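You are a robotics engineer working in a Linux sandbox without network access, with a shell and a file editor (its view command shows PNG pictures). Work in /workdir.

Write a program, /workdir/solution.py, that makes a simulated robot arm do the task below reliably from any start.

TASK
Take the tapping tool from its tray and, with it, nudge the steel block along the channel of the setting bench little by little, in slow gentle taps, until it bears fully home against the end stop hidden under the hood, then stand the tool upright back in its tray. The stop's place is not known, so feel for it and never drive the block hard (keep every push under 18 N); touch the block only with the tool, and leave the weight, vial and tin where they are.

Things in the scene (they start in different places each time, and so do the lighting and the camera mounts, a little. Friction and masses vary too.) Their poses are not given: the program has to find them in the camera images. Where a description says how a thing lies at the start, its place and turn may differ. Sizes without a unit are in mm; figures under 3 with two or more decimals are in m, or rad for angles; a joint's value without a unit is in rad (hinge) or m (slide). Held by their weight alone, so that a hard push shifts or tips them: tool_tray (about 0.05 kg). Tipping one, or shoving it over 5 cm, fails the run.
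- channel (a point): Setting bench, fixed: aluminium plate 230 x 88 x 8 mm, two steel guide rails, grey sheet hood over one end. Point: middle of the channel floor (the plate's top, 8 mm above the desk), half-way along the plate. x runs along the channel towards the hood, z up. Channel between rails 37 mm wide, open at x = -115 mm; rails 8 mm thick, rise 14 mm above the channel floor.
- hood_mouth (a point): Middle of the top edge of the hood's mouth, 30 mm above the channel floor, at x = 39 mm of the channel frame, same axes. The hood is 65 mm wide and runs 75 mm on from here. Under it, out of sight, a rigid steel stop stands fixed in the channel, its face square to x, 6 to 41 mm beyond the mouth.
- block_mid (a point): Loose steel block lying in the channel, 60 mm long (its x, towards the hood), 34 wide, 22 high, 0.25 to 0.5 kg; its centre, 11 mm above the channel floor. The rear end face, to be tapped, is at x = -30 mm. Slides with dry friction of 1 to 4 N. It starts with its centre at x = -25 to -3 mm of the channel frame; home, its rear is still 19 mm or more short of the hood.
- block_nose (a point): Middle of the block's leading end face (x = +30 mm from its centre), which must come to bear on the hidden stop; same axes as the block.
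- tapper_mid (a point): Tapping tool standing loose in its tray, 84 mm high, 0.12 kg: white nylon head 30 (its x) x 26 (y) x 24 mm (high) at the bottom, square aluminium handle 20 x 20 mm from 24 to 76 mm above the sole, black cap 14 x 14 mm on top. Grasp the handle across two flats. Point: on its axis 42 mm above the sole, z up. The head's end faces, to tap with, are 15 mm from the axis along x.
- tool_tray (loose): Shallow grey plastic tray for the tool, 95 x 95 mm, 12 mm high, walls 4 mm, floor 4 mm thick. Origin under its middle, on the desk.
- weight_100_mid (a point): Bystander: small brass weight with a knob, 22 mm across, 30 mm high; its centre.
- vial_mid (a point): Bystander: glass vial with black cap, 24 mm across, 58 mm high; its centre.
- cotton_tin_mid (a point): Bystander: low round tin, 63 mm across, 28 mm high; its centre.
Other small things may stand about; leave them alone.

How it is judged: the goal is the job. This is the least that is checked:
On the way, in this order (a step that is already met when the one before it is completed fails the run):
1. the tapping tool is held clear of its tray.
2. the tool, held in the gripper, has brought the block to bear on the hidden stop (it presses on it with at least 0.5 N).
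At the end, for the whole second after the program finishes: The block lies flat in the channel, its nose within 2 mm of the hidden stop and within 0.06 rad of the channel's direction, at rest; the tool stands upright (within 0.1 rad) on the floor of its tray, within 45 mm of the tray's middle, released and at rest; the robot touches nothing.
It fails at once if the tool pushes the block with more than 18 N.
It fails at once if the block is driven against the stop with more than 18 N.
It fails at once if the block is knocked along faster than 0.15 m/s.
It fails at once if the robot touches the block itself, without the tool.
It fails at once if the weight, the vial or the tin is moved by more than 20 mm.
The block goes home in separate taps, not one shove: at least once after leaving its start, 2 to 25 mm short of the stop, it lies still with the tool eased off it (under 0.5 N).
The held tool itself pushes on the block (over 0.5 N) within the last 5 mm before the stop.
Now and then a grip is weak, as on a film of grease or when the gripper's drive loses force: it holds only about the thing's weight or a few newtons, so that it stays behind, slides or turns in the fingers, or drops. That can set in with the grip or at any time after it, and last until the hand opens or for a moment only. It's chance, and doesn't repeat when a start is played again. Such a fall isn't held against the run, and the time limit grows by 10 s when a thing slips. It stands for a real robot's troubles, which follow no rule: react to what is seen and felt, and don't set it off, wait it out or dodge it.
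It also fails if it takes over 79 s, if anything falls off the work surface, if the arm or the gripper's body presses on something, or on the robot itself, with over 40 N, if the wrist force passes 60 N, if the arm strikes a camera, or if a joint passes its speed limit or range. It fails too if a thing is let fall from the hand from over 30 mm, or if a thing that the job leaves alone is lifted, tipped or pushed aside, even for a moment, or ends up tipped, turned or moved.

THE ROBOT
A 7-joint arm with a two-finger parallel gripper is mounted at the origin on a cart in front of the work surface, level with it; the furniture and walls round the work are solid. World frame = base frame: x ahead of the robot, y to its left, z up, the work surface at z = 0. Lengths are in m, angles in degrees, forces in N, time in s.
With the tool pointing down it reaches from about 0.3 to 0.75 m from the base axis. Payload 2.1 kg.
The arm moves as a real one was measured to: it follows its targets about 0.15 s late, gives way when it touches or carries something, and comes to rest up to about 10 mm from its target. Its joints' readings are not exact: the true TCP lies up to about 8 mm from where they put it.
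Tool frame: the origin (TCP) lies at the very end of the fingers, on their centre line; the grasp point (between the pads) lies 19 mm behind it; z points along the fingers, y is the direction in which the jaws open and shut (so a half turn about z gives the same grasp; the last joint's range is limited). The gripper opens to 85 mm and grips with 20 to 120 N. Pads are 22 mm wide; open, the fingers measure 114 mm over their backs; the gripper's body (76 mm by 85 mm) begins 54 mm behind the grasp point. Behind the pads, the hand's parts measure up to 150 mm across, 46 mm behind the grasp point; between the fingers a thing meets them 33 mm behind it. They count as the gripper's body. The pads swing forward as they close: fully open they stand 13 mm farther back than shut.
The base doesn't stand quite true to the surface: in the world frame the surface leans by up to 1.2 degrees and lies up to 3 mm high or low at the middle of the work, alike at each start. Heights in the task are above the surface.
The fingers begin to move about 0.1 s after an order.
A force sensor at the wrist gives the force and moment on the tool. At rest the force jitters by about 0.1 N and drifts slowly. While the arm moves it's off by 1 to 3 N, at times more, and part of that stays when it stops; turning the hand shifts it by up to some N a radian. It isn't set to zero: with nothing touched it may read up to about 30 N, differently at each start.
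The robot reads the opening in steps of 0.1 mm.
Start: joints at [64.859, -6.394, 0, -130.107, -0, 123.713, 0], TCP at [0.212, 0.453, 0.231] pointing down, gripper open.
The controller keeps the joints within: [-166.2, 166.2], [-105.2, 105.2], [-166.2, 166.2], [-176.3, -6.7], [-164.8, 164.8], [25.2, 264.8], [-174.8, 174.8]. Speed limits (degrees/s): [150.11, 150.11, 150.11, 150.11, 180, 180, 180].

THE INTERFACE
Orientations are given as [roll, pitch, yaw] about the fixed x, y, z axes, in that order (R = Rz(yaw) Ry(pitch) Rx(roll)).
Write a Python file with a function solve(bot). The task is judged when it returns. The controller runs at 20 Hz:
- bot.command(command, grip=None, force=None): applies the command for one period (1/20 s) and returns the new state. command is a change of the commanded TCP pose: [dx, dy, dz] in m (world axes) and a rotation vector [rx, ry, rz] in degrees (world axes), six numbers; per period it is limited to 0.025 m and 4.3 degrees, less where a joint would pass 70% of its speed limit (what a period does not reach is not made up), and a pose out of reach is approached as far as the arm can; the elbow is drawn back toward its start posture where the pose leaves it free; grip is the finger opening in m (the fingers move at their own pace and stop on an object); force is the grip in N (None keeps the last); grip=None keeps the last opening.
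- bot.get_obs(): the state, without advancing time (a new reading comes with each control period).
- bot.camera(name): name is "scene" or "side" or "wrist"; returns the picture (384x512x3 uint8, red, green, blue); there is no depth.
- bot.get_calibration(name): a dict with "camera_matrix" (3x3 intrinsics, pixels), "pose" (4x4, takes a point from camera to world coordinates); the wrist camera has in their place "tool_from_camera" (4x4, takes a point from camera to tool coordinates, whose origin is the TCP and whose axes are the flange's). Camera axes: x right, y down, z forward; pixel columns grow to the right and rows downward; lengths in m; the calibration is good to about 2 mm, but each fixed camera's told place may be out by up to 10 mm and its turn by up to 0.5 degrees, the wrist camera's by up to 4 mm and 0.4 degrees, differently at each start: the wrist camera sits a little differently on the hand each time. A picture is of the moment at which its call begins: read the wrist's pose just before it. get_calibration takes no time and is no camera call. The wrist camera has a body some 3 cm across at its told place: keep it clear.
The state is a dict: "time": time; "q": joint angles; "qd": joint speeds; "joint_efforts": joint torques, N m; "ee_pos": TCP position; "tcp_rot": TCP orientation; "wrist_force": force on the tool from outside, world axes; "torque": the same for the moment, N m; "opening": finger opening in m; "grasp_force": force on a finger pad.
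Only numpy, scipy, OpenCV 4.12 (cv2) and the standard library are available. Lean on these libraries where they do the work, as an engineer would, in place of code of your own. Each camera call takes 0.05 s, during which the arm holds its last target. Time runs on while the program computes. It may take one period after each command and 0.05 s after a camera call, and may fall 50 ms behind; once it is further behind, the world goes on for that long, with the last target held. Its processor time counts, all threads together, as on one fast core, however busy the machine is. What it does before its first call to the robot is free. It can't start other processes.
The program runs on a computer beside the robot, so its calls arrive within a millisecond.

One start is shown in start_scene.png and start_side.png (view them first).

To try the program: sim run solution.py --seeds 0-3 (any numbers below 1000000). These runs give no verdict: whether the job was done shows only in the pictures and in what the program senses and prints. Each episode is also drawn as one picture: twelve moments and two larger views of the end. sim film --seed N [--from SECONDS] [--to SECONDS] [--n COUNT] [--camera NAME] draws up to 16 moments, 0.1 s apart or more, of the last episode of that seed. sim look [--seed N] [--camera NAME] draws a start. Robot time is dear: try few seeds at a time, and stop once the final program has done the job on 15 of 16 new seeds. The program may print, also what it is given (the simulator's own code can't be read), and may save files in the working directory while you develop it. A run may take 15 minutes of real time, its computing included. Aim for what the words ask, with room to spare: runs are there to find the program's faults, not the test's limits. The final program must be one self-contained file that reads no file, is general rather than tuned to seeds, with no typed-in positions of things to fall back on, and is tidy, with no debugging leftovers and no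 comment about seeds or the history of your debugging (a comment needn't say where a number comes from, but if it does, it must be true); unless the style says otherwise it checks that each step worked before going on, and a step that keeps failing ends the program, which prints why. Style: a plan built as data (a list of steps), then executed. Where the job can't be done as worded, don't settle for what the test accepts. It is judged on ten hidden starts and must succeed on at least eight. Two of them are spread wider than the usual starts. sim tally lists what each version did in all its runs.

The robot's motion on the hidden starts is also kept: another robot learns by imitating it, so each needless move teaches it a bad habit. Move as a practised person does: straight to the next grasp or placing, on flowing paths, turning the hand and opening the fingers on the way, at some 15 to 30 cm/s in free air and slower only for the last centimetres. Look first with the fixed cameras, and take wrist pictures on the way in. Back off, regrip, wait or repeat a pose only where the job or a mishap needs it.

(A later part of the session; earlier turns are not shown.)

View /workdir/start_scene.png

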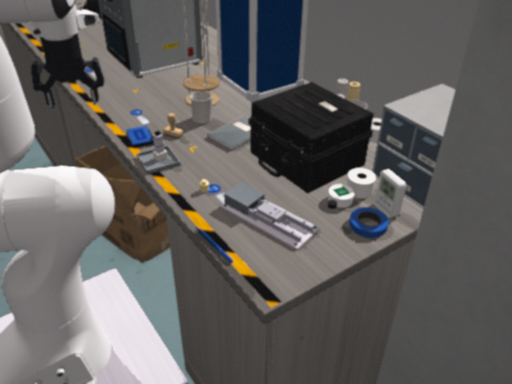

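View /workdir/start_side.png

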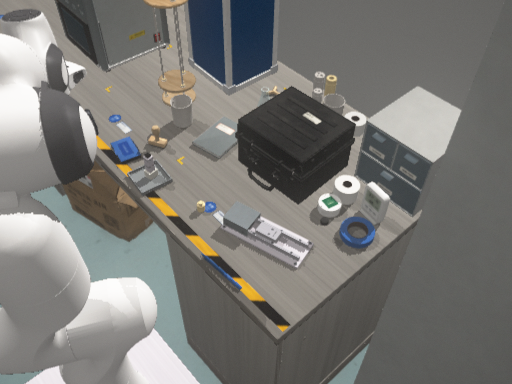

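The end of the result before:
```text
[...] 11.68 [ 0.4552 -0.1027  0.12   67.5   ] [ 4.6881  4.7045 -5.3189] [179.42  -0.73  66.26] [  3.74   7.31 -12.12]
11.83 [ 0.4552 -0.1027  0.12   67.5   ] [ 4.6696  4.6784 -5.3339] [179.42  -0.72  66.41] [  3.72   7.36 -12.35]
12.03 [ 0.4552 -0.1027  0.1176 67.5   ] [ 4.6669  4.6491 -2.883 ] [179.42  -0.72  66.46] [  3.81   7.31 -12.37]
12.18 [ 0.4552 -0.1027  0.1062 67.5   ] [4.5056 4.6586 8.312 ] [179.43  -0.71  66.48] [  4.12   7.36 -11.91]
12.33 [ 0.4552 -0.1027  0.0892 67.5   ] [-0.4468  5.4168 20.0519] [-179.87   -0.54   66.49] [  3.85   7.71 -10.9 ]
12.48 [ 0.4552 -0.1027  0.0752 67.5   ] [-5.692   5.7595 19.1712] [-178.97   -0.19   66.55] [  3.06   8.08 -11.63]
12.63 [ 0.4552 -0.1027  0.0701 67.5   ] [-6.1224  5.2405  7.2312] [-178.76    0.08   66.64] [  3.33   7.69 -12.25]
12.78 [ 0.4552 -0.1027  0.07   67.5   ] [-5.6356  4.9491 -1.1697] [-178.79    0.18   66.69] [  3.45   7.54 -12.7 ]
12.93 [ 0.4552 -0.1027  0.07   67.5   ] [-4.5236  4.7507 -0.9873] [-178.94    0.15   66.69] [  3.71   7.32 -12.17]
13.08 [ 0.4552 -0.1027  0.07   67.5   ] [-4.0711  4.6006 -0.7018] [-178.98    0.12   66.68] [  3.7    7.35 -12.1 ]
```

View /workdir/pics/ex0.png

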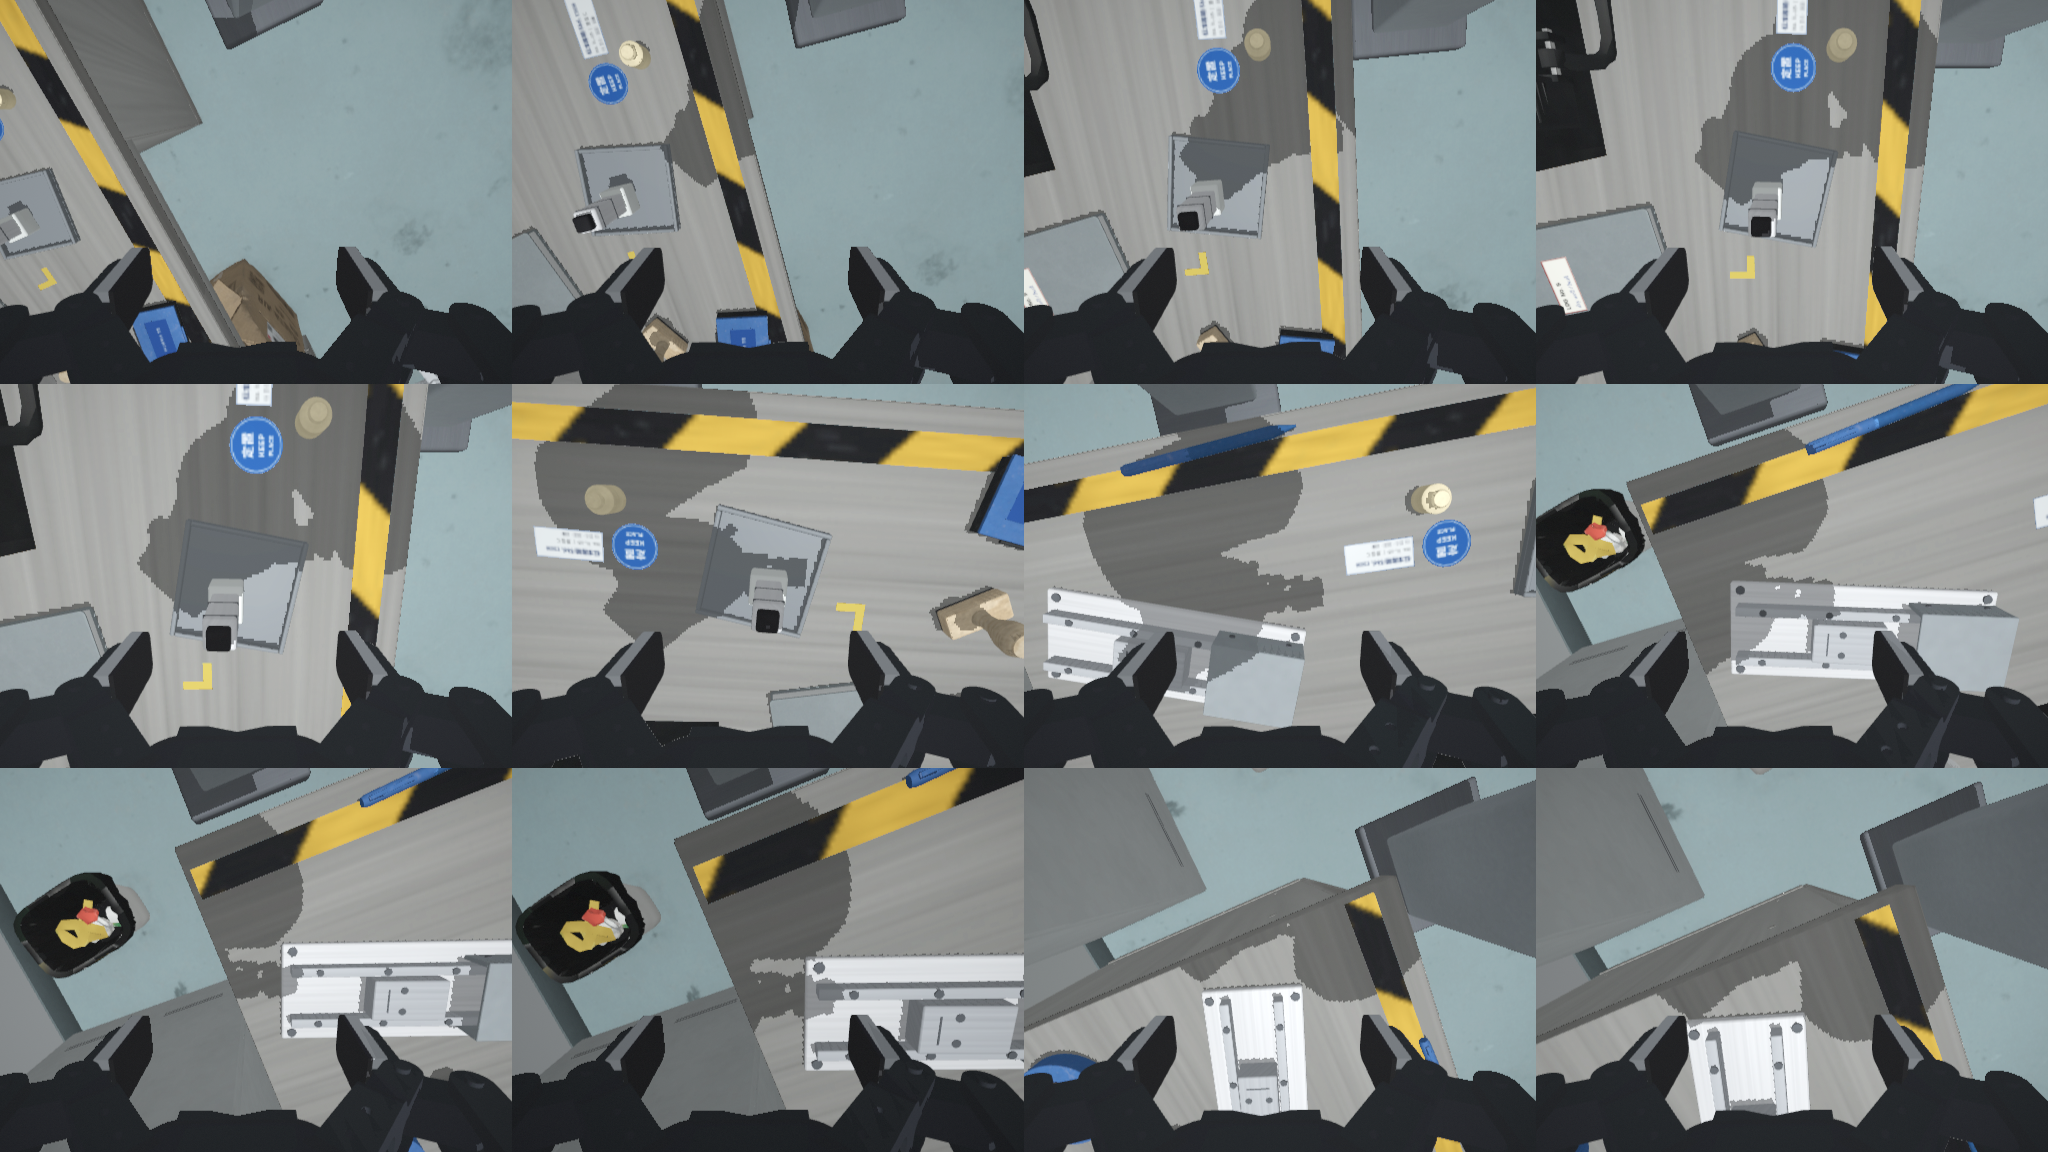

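```bash
cd /workdir; cat > dev/v2.py <<'E'
import glob,pickle,cv2,numpy as np
rows=[];r2=[]
for k,f in enumerate(sorted(glob.glob('data/ex_*'))):
    d=pickle.load(open(f,'rb')); o=[p[1] for p in d['pics']]
    up=lambda a,s:cv2.resize(a,None,fx=s,fy=s,interpolation=cv2.INTER_CUBIC)
    rows.append(np.hstack([up(o[1][130:290,30:190],3),up(o[2][120:280,120:280],3),up(o[4][130:290,160:320],3),up(o[5][110:270,170:330],3)]))
    r2.append(np.hstack([up(o[7][160:330,170:512],3),up(o[8][150:320,200:512],3)]))
cv2.imwrite('pics/a.png',np.vstack(rows)[...,::-1]);cv2.imwrite('pics/b.png',np.vstack(r2)[...,::-1])
E
python3 dev/v2.py
```

View /workdir/pics/a.png

View /workdir/pics/b.png

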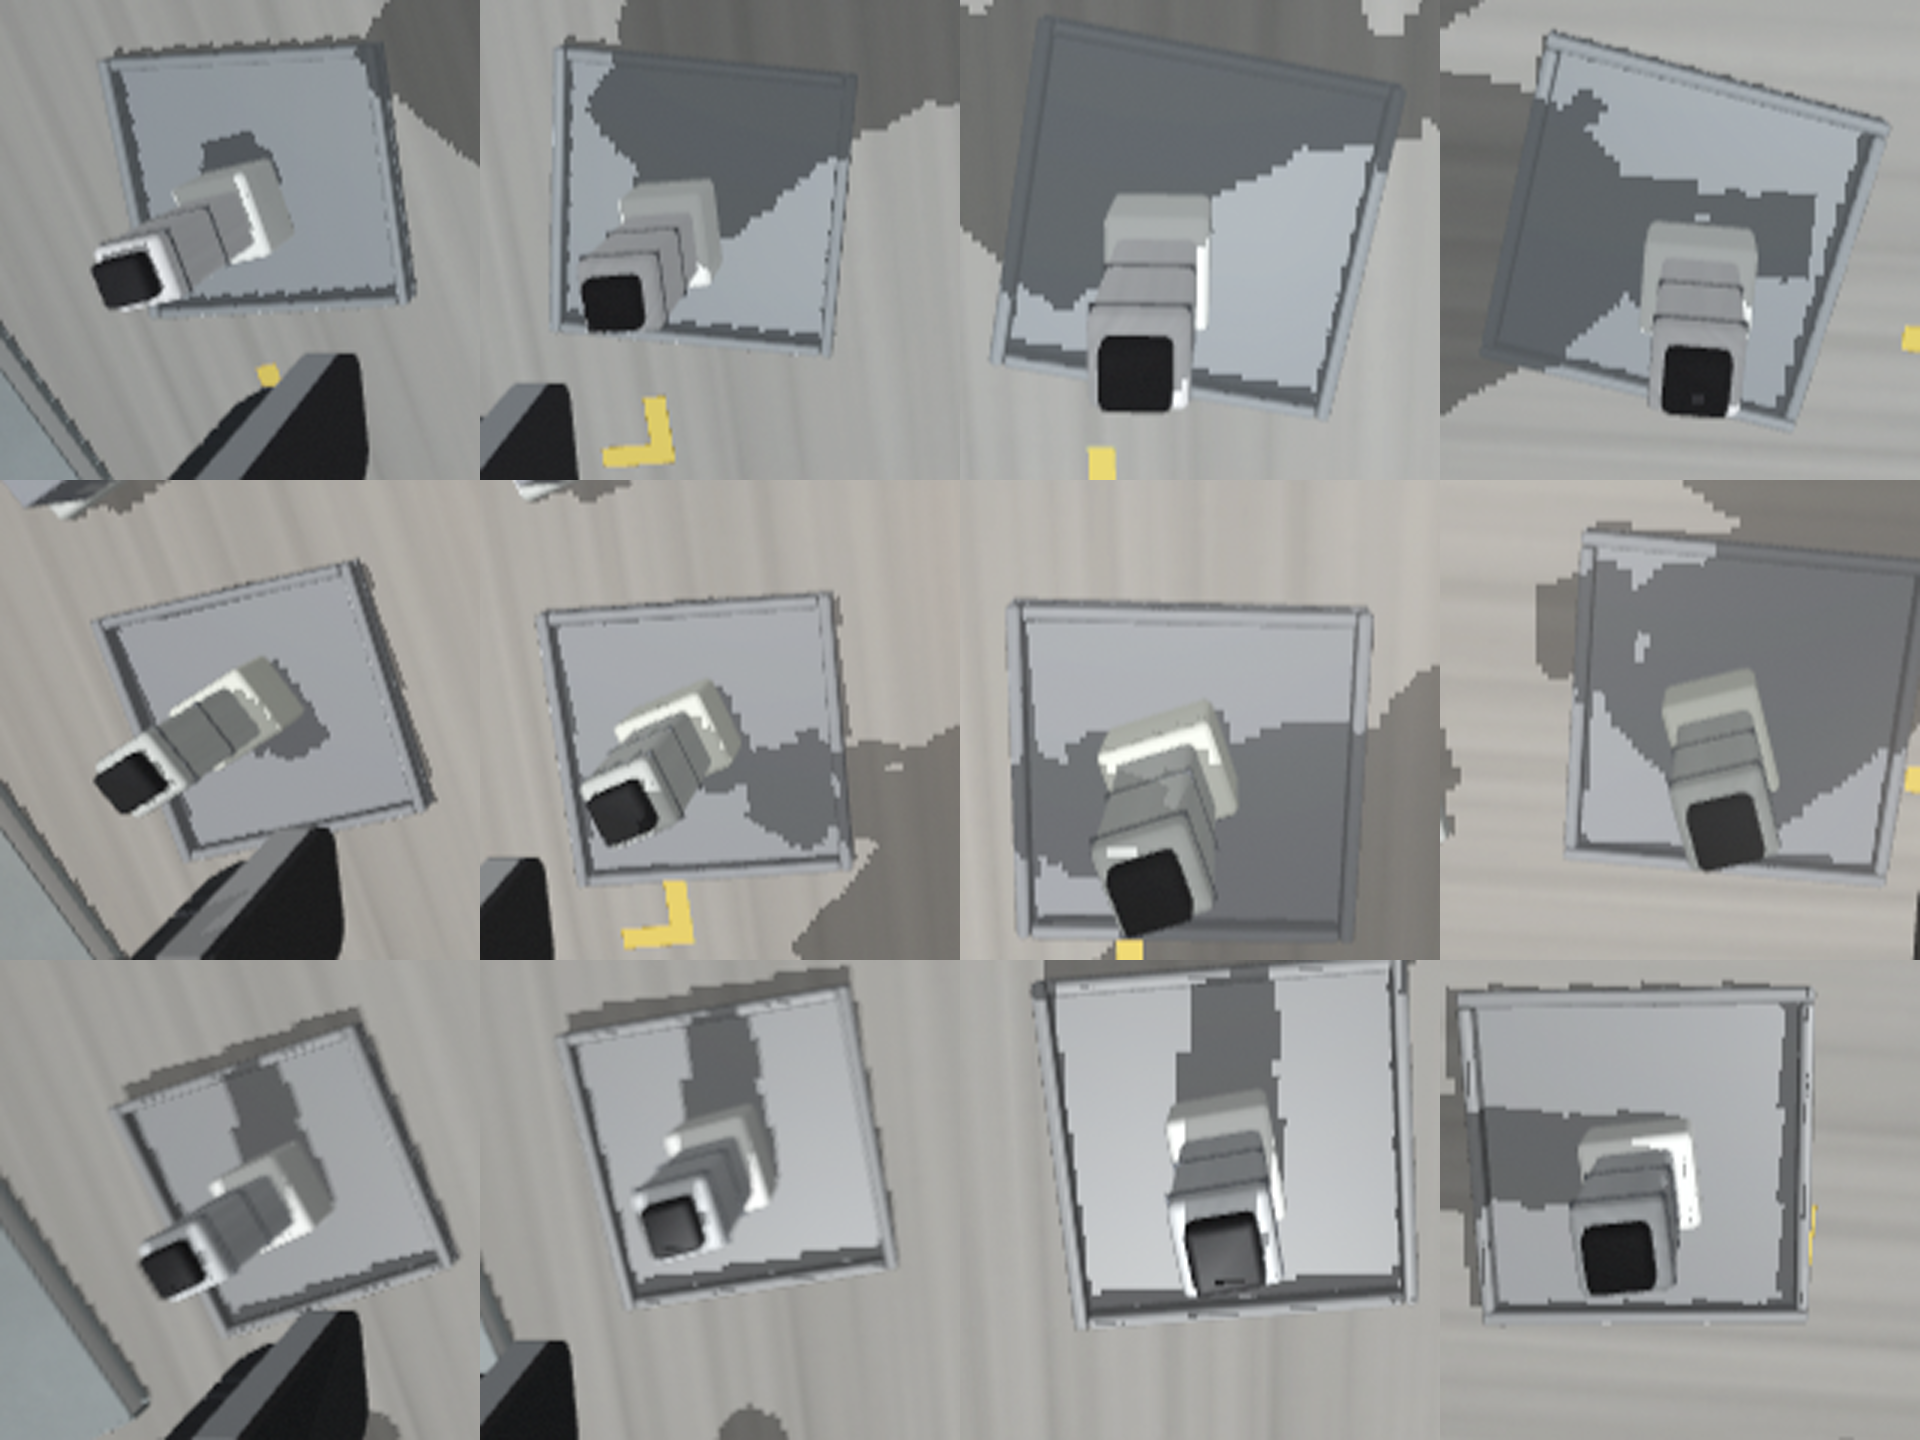

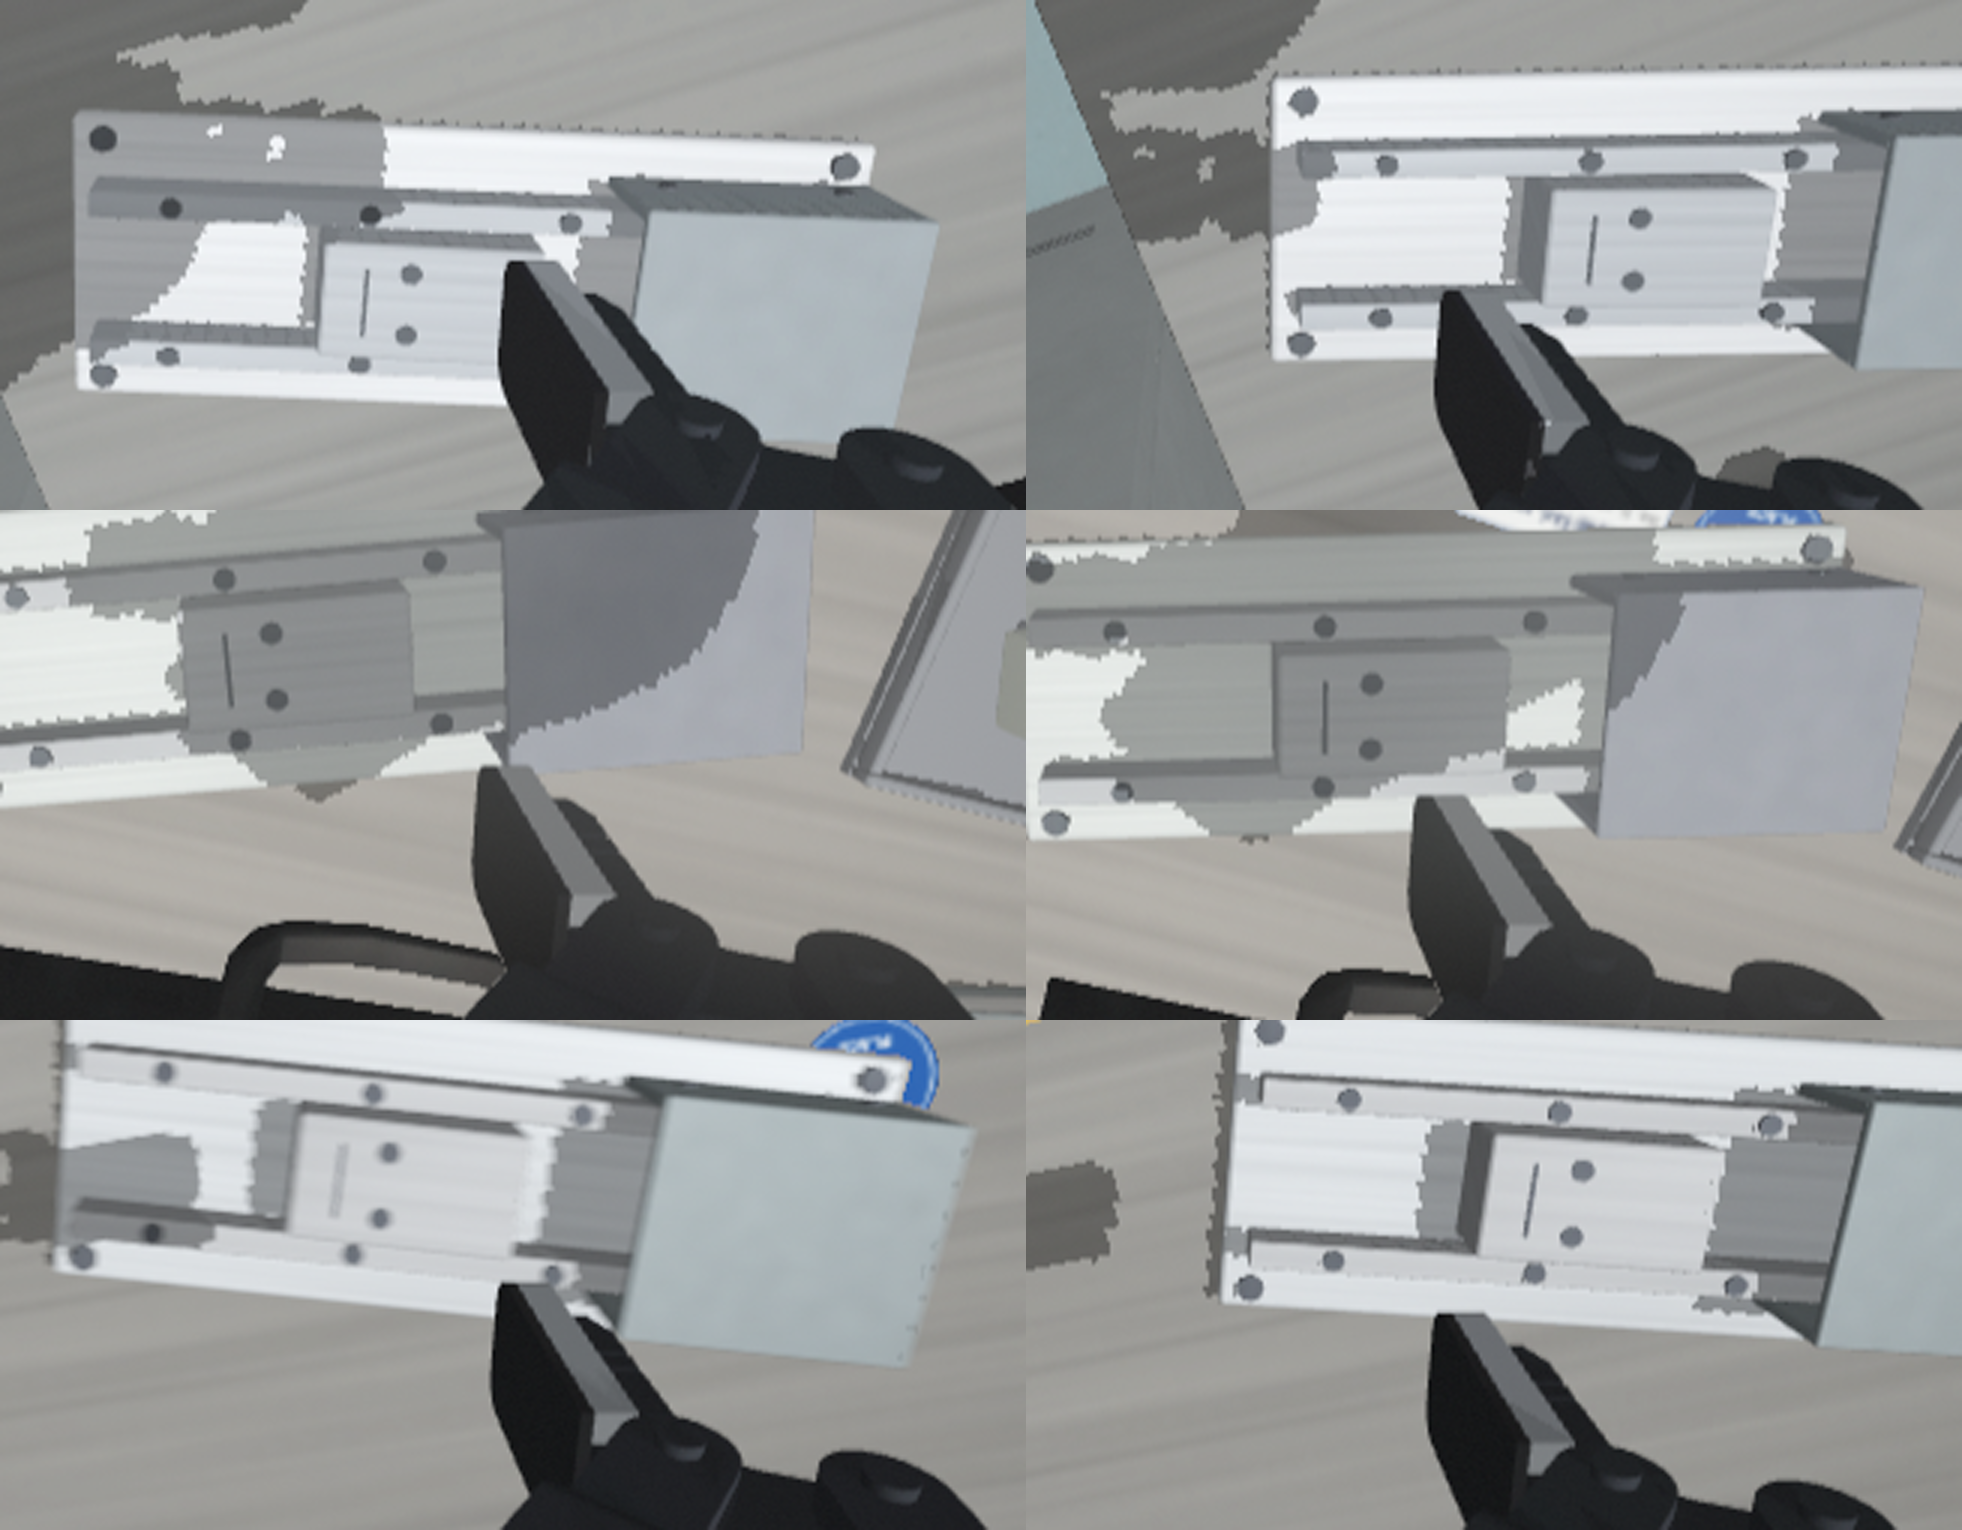

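```bash
cd /workdir; cat > dev/fit.py <<'E'
import numpy as np, cv2, itertools
from scipy.spatial.transform import Rotation as Rot
cv2.setNumThreads(1)
MM=1e-3
def pose(p=(0,0,0),yaw=0.0,R=None):
    T=np.eye(4); T[:3,:3]=Rot.from_euler('z',yaw).as_matrix() if R is None else R; T[:3,3]=p; return T
def apply(T,P): return np.asarray(P)@T[:3,:3].T+T[:3,3]
def nudge(T,d): return T@pose(d[:3],R=Rot.from_rotvec(d[3:]).as_matrix())
def yaw_of(T): return np.arctan2(T[1,0],T[0,0])
inv=np.linalg.inv

class View:
    def __init__(s,img,K,cam,mask=None):
        s.img,s.K,s.cam,s.mask=img,np.array(K),np.array(cam),mask
        s.log=np.log(img.astype(np.float32)+15)
        s.grey=s.log.mean(2)
    def project(s,T,P):
        U=apply(inv(s.cam)@T,P)@s.K.T
        return U[...,:2]/U[...,2:]
    def on_plane(s,uv,T,z):
        M=inv(T)@s.cam
        d=np.c_[np.atleast_2d(uv),np.ones(len(np.atleast_2d(uv)))]@inv(s.K).T@M[:3,:3].T
        return M[:3,3]+d*((z-M[2,3])/d[:,2])[:,None]
    def clear(s,uv):
        ok=(uv[:,0]>3)&(uv[:,0]<508)&(uv[:,1]>3)&(uv[:,1]<380)
        if s.mask is not None: ok[ok]=s.mask[uv[ok,1].astype(int),uv[ok,0].astype(int)]==0
        return ok
    def jacobian(s,T,P):
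        M=inv(s.cam)@T; C=apply(M,P); f=s.K[0,0]
        D=np.zeros((len(P),2,3)); D[:,0,0]=D[:,1,1]=f/C[:,2]; D[:,:,2]=-f*C[:,:2]/C[:,2:]**2
        D=D@M[:3,:3]
        return np.concatenate([D,np.cross(P[:,None,:],D)],2)

class Shape:
    """boxes: (x0,x1,y0,y1,z0,z1,bevel,weight,polarity)"""
    def __init__(s,boxes,step):
        rows=[]; s.lo=np.array([b[0:6:2] for b in boxes])*MM; s.hi=np.array([b[1:6:2] for b in boxes])*MM
        E=np.eye(3)
        for k,b in enumerate(boxes):
            r=b[6]*MM; c=(s.lo[k]+s.hi[k])/2; h=(s.hi[k]-s.lo[k])/2-r
            for ax in range(3):
                i,j=(ax+1)%3,(ax+2)%3
                n=int(round(2*h[ax]/(step*MM)))
                for si,sj,t in itertools.product((-1,1),(-1,1),(np.arange(n)+.5)/max(n,1)*2-1):
                    rows.append([*(c+E[i]*si*h[i]+E[j]*sj*h[j]+E[ax]*t*h[ax]),*E[ax],*E[i]*si,*E[j]*sj,r,b[7],b[8],k])
        a=np.array(rows); s.p,s.t,s.n1,s.n2=a[:,:3],a[:,3:6],a[:,6:9],a[:,9:12]; s.r,s.w,s.pol,s.box=a[:,12:].T
    def edges(s,eye):
        v=eye-s.p; a=(v*s.n1).sum(1); b=(v*s.n2).sum(1)
        outline=(a>0)!=(b>0); seen=(a>0)|(b>0)
        out=np.where(outline[:,None],abs(b)[:,None]*s.n1+abs(a)[:,None]*s.n2,s.n1+s.n2)
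        out/=np.linalg.norm(out,axis=1)[:,None]
        P=s.p+out*s.r[:,None]
        idx=np.flatnonzero(seen); Q=P[idx]+out[idx]*1e-4; d=1/(eye-Q+1e-12)
        t0=(s.lo[:,None]-Q)*d; t1=(s.hi[:,None]-Q)*d
        hit=(np.minimum(t0,t1).max(2).clip(0)<np.maximum(t0,t1).min(2))&(np.arange(len(s.lo))[:,None]!=s.box[idx])
        idx=idx[~hit.any(0)]
        return P[idx],s.t[idx],out[idx],s.w[idx]*np.where(outline[idx],1,.4),s.pol[idx]*outline[idx]

class Profiles:
    def __init__(s,view,shape,T,reach):
        P,t,out,w,pol=shape.edges((inv(T)@view.cam)[:3,3])
        uv=view.project(T,P); ok=view.clear(uv)
        P,t,out,w,pol,uv=P[ok],t[ok],out[ok],w[ok],pol[ok],uv[ok]
        J=view.jacobian(T,P); tt=np.einsum('nij,nj->ni',J[:,:,:3],t); L=np.linalg.norm(tt,axis=1); tt/=L[:,None]
        n=np.c_[-tt[:,1],tt[:,0]]; n*=np.sign(np.einsum('ni,nij,nj->n',n,J[:,:,:3],out))[:,None]
        s.w=w*L/np.linalg.norm(J[:,0,:3],axis=1); s.uv,s.n=uv,n
        s.J=np.einsum('ni,nij->nj',n,J)
        s.off=np.arange(-reach,reach+.1,.5)
        if len(uv)<2: s.e=np.zeros((len(uv),len(s.off))); return
        o=np.arange(-reach-1,reach+1.1,.5)
        q=(uv[None,:,None]+n[None,:,None]*o[None,None,:,None]+tt[None,:,None]*np.array([-1,1])[:,None,None,None]).astype(np.float32).reshape(-1,len(o),2)
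        I=cv2.remap(view.log,q,None,cv2.INTER_LINEAR,borderMode=cv2.BORDER_REPLICATE).reshape(2,len(uv),len(o),3)
        G=I[:,:,3:-1]-I[:,:,1:-3]
        g=G[0]+G[1]; m=np.sqrt((g*g).sum(2)/12); dd=G[0]-G[1]
        m=np.maximum(m-np.sqrt((dd*dd).sum(2)/12),0)
        m*=(g.sum(2)*pol[:,None]>=0)
        s.e=m/(cv2.dilate(m,np.ones((1,7)))+0.04)
    def score(s,D=np.zeros((1,6))):
        k=np.clip(np.rint((s.J@D.T-s.off[0])*2).astype(int),0,len(s.off)-1)
        return s.w@np.take_along_axis(s.e,k,1)/(s.w.sum()+1e-9)
    def solve(s,d,sigma,d0,widths):
        e=s.e**2
        for wd in widths:
            k=e*np.exp(-.5*((s.off-(s.J@d)[:,None])/wd)**2); m=k.sum(1)
            y=k@s.off/(m+1e-9); w=s.w*m/(m+.5)/2.0
            A=s.J.T*w@s.J+np.diag(sigma**-2.)
            d=np.linalg.solve(A,s.J.T*w@y+d0*sigma**-2.)
        return d
def delta(T,U):
    M=inv(T)@U; return np.r_[M[:3,3],Rot.from_matrix(M[:3,:3]).as_rotvec()]
def sig(xy,z,tilt,yaw): return np.r_[xy*MM,xy*MM,z*MM,np.radians([tilt,tilt,yaw])]
def refine(view,shape,T,sigma,prior=None):
    prior=T if prior is None else prior
    for widths in ((2,2,1.5,1.5,1.2,1.2),(1,)*6):
        pr=Profiles(view,shape,T,5); d=pr.solve(np.zeros(6),sigma,delta(T,prior),widths); T=nudge(T,d)
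    return T,pr.score(d[None])[0]
def search(view,shape,T,xy,yaw,n=9):
    g=np.linspace(-1,1,n); D=np.zeros((n*n*5,6))
    D[:,[0,1,5]]=np.array(list(itertools.product(g*xy*MM,g*xy*MM,np.linspace(-1,1,5)*np.radians(yaw))))
    px=view.K[0,0]/np.linalg.norm(view.cam[:3,3]-T[:3,3])*xy*MM
    pr=Profiles(view,shape,T,int(1.5*px+4)); pr.e=cv2.GaussianBlur(pr.e,(0,0),max(1,2*px/n),sigmaY=1e-3)
    return nudge(T,D[pr.score(D).argmax()])
TOOL=Shape([(-15,15,-13,13,0,24,2,1,0),(-10,10,-10,10,22,76,2,1,0),(-7,7,-7,7,74,84,1.5,3,1)],3)
TRAY=Shape([(-47.5,47.5,-47.5,-43.5,0,12,.5,1,0),(-47.5,47.5,43.5,47.5,0,12,.5,1,0),(-47.5,-43.5,-47.5,47.5,0,12,.5,1,0),(43.5,47.5,-47.5,47.5,0,12,.5,1,0),(-44,44,-44,44,0,4,0,0,0)],8)
BENCH=Shape([(-115,115,-44,44,-8,0,1,1.5,-1),(-108,110,18.5,26.5,0,14,.5,.7,0),(-108,110,-26.5,-18.5,0,14,.5,.7,0),(39,114,-32.5,32.5,0,30,.5,1,0)],8)
def draw(view,items,s=3):
    im=cv2.resize(view.img,None,fx=s,fy=s,interpolation=cv2.INTER_CUBIC)
    for shape,T in items:
        P=shape.edges((inv(T)@view.cam)[:3,3]); 
        for u in view.project(T,P[0][P[3]>0]): cv2.circle(im,tuple(np.round((u+.5)*s-.5).astype(int)),1,(255,0,0),-1)
    return im
def crop(im,c,r):
    return cv2.getRectSubPix(im,(2*r[0],2*r[1]),(float(round(c[0]))+.5,float(round(c[1]))+.5))
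def hand(o): return pose(o['ee_pos'],R=Rot.from_euler('xyz',o['tcp_rot'],degrees=True).as_matrix())
def wview(o,img,cal):
    m=cv2.morphologyEx((img.max(2)<70).astype(np.uint8),cv2.MORPH_CLOSE,np.ones((3,3)))
    n,l=cv2.connectedComponents(m); m=np.isin(l,np.setdiff1d(l[-1],[0])).astype(np.uint8); m[:230]=0
    return View(img,cal['camera_matrix'],hand(o)@cal['tool_from_camera'],cv2.dilate(m,np.ones((9,9))))
E
cat > dev/t1.py <<'E'
import sys; sys.path.insert(0,'dev')
from fit import *
import glob,pickle,time
np.set_printoptions(precision=1,suppress=True,linewidth=200)
rows=[]
for f in sorted(glob.glob('data/ex_*')):
    d=pickle.load(open(f,'rb')); b=d['b']; r=[]
    for i in (7,8,9,10):
        v=wview(*d['pics'][i],d['cal']); t=time.process_time()
        T=pose([b[0],b[1],.008],b[2]); T=search(v,BENCH,T,20,6,13); T=search(v,BENCH,T,5,2)
        T,s=refine(v,BENCH,T,sig(10,8,1,5)); T,s=refine(v,BENCH,T,sig(10,8,1,5))
        print(i,T[:3,3]*1e3,Rot.from_matrix(T[:3,:3]).as_euler('xyz',degrees=True),round(s,2),round(time.process_time()-t,3))
        g=cv2.GaussianBlur(v.grey,(0,0),4)-cv2.GaussianBlur(v.grey,(0,0),2.2)
        ys,xs=np.nonzero((g==cv2.dilate(g,np.ones((9,9))))&(g>.08)); uv=np.c_[xs,ys].astype(float); uv=uv[v.clear(uv)]
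        for nm,z,lo,hi in(('plate',.0005,32,40),('rail',.0145,20,25),('block',.022,4,12)):
            p=v.on_plane(uv,T,z)*1e3; k=(abs(p[:,1])>lo)&(abs(p[:,1])<hi)&(abs(p[:,0])<115); print('    ',nm,[tuple(x) for x in p[k,:2].round(1).tolist()])
        if i in (7,8): r.append(crop(draw(v,[(BENCH,T)]),v.project(T,[0,0,0])*3,(480,250)))
    rows.append(np.hstack(r))
cv2.imwrite('pics/a.png',np.vstack(rows)[...,::-1])
E
python3 dev/t1.py
```

View /workdir/pics/a.png

```text
7 [502.2 -49.7   7.5] [-1.   0.  69.6] 0.32 0.086
     plate [(-24.6, 37.2), (-23.9, -38.4)]
     rail [(-3.8, 22.2), (24.6, 21.8), (52.1, 23.2), (107.1, 23.3), (-2.6, -23.6), (52.0, -22.7)]
     block [(37.6, 7.9), (63.7, 9.2), (-14.7, -11.8), (-3.0, -11.2), (8.6, -10.6), (18.7, -11.0), (24.5, -10.7), (63.6, -8.7), (36.2, -11.0)]
8 [508.2 -40.4   2.3] [-1.2  0.  70.7] 0.28 0.112
     plate [(-34.7, 38.5), (-96.5, 38.4), (-35.6, -37.1)]
     rail [(43.6, 23.1), (99.2, 21.6), (-12.9, 22.9), (-30.4, 22.5), (98.8, -24.2), (42.6, -23.7), (-13.7, -23.1)]
     block [(54.6, 8.7), (-47.8, 8.8), (-55.3, 8.2), (54.5, -9.7), (27.2, -11.7)]
9 [505.1 -47.    3.6] [-1.5  0.3 70.2] 0.29 0.112
     plate [(-36.7, 38.9), (-25.4, 38.0), (-38.8, 33.1), (-27.6, -36.8)]
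     rail [(51.6, 23.2), (-4.5, 22.6), (-13.8, 21.3), (106.9, -23.5), (51.8, -23.6), (-38.3, -23.3)]
     block [(63.6, 8.3), (51.4, 7.1), (-72.6, 4.5), (51.0, -7.3), (-39.2, -8.4), (63.2, -9.7), (101.9, -10.9), (-21.0, -10.1), (36.1, -11.5), (-30.4, -11.4)]
10 [505.6 -31.3   7.1] [-0.1  0.3 70.1] 0.33 0.097
     plate [(-52.9, 35.8), (-52.6, -35.3), (-41.7, 37.0), (-41.4, -37.6)]
     rail [(-46.8, 23.5), (-46.7, -20.4), (-20.1, 22.7), (-19.9, -22.6), (35.3, 23.7), (35.8, -22.5)]
     block [(-61.6, -11.9), (-61.3, -7.1), (47.5, 9.5), (47.5, -9.2)]
7 [533.5 198.7  10.2] [ -0.8  -0.5 107.6] 0.5 0.125
     plate [(105.3, 38.3), (-105.9, 37.4), (45.1, -35.2), (-105.9, -37.2)]
     rail [(25.3, 22.4), (-29.9, 22.5), (-85.1, 22.5), (25.7, -22.7), (-30.3, -23.1), (-85.3, -22.7)]
     block [(-18.5, 8.7), (-18.5, -9.3)]
8 [534.  198.8   9.5] [ -0.9  -0.5 107.6] 0.49 0.112
     plate [(105.8, 38.4), (-107.3, 37.3), (48.9, -36.1), (-105.9, -36.9)]
     rail [(25.6, 22.5), (-29.8, 23.1), (-85.3, 22.9), (-105.3, 20.2), (25.8, -23.1), (-29.4, -22.6), (-84.8, -22.1)]
     block [(-18.2, 8.5), (-18.7, -8.8)]
9 [534.1 199.8   8.8] [ -1.3  -0.  107.5] 0.47 0.106
     plate [(-107.2, 38.7), (47.3, -36.7), (55.4, -36.9), (-104.9, -37.0)]
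     rail [(26.3, 22.1), (-29.6, 22.7), (-85.6, 22.0), (26.0, -22.9), (-30.0, -23.0), (-85.5, -23.2)]
     block [(-18.6, 8.8), (28.3, -10.3), (19.8, -10.8), (-102.7, -11.4)]
10 [533.2 203.7   9.5] [ -0.5  -0.6 107.5] 0.52 0.106
     plate [(-106.8, 37.9), (-106.5, -37.7), (52.2, -32.6)]
     rail [(-109.1, 21.8), (-85.4, 22.8), (-84.9, -23.0), (-29.6, 22.9), (-30.5, -23.0), (25.4, 22.6), (25.9, -22.6)]
     block [(-18.8, 9.0), (-18.0, -9.1), (42.6, 11.8), (42.5, -8.3)]
7 [455.1  96.1   3.8] [-0.8  0.7 72.7] 0.34 0.094
     plate [(-45.7, 37.6), (-35.6, 37.8), (-35.4, -38.1)]
     rail [(-14.6, 22.8), (42.1, 22.8), (-14.3, -23.3), (42.2, -23.7)]
     block [(-40.6, 11.9), (-6.8, 4.7), (47.1, 8.5), (47.1, -9.9)]
8 [456.1  97.7   4.8] [-0.7  1.  72.8] 0.34 0.112
     plate [(-46.3, 38.6), (-35.4, 37.6), (-46.3, -37.4), (-35.7, -36.8), (100.5, -35.0)]
     rail [(-38.9, 23.9), (-14.8, 22.8), (41.7, 22.8), (99.0, 22.0), (-79.3, -22.1), (-14.4, -22.9), (42.0, -23.3), (98.4, -24.6)]
     block [(-47.8, 10.4), (19.6, 6.9), (47.3, 8.5), (47.0, -9.8)]
9 [453.9  92.1   5.5] [-1.3 -0.5 72.9] 0.28 0.097
     plate [(-39.5, 38.4), (-29.9, 37.7), (-39.6, -37.6), (-29.3, -36.8), (105.7, -34.8)]
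     rail [(-6.9, 21.8), (48.5, 23.3), (104.1, 22.7), (-7.5, -23.4), (48.4, -22.7), (104.1, -22.7)]
     block [(-104.5, 7.3), (-54.8, 11.0), (-40.9, 5.4), (28.0, 9.3), (54.7, 8.6), (42.3, 7.0), (-53.4, -9.3), (-40.9, -11.1), (41.9, -8.1), (54.4, -9.2)]
10 [450.9  99.1   6.2] [ 0.  -0.1 72.9] 0.32 0.093
     plate [(-45.1, -34.2), (-45.1, 36.7), (-33.2, -37.9), (-33.3, 37.5)]
     rail [(-50.8, -23.4), (-38.0, -21.8), (-37.4, 21.6), (-11.9, -22.7), (-12.3, 22.7), (43.8, -22.8), (43.4, 23.5)]
     block [(-52.8, -11.0), (-52.5, 9.4), (49.1, -9.0), (49.5, 9.3)]
```

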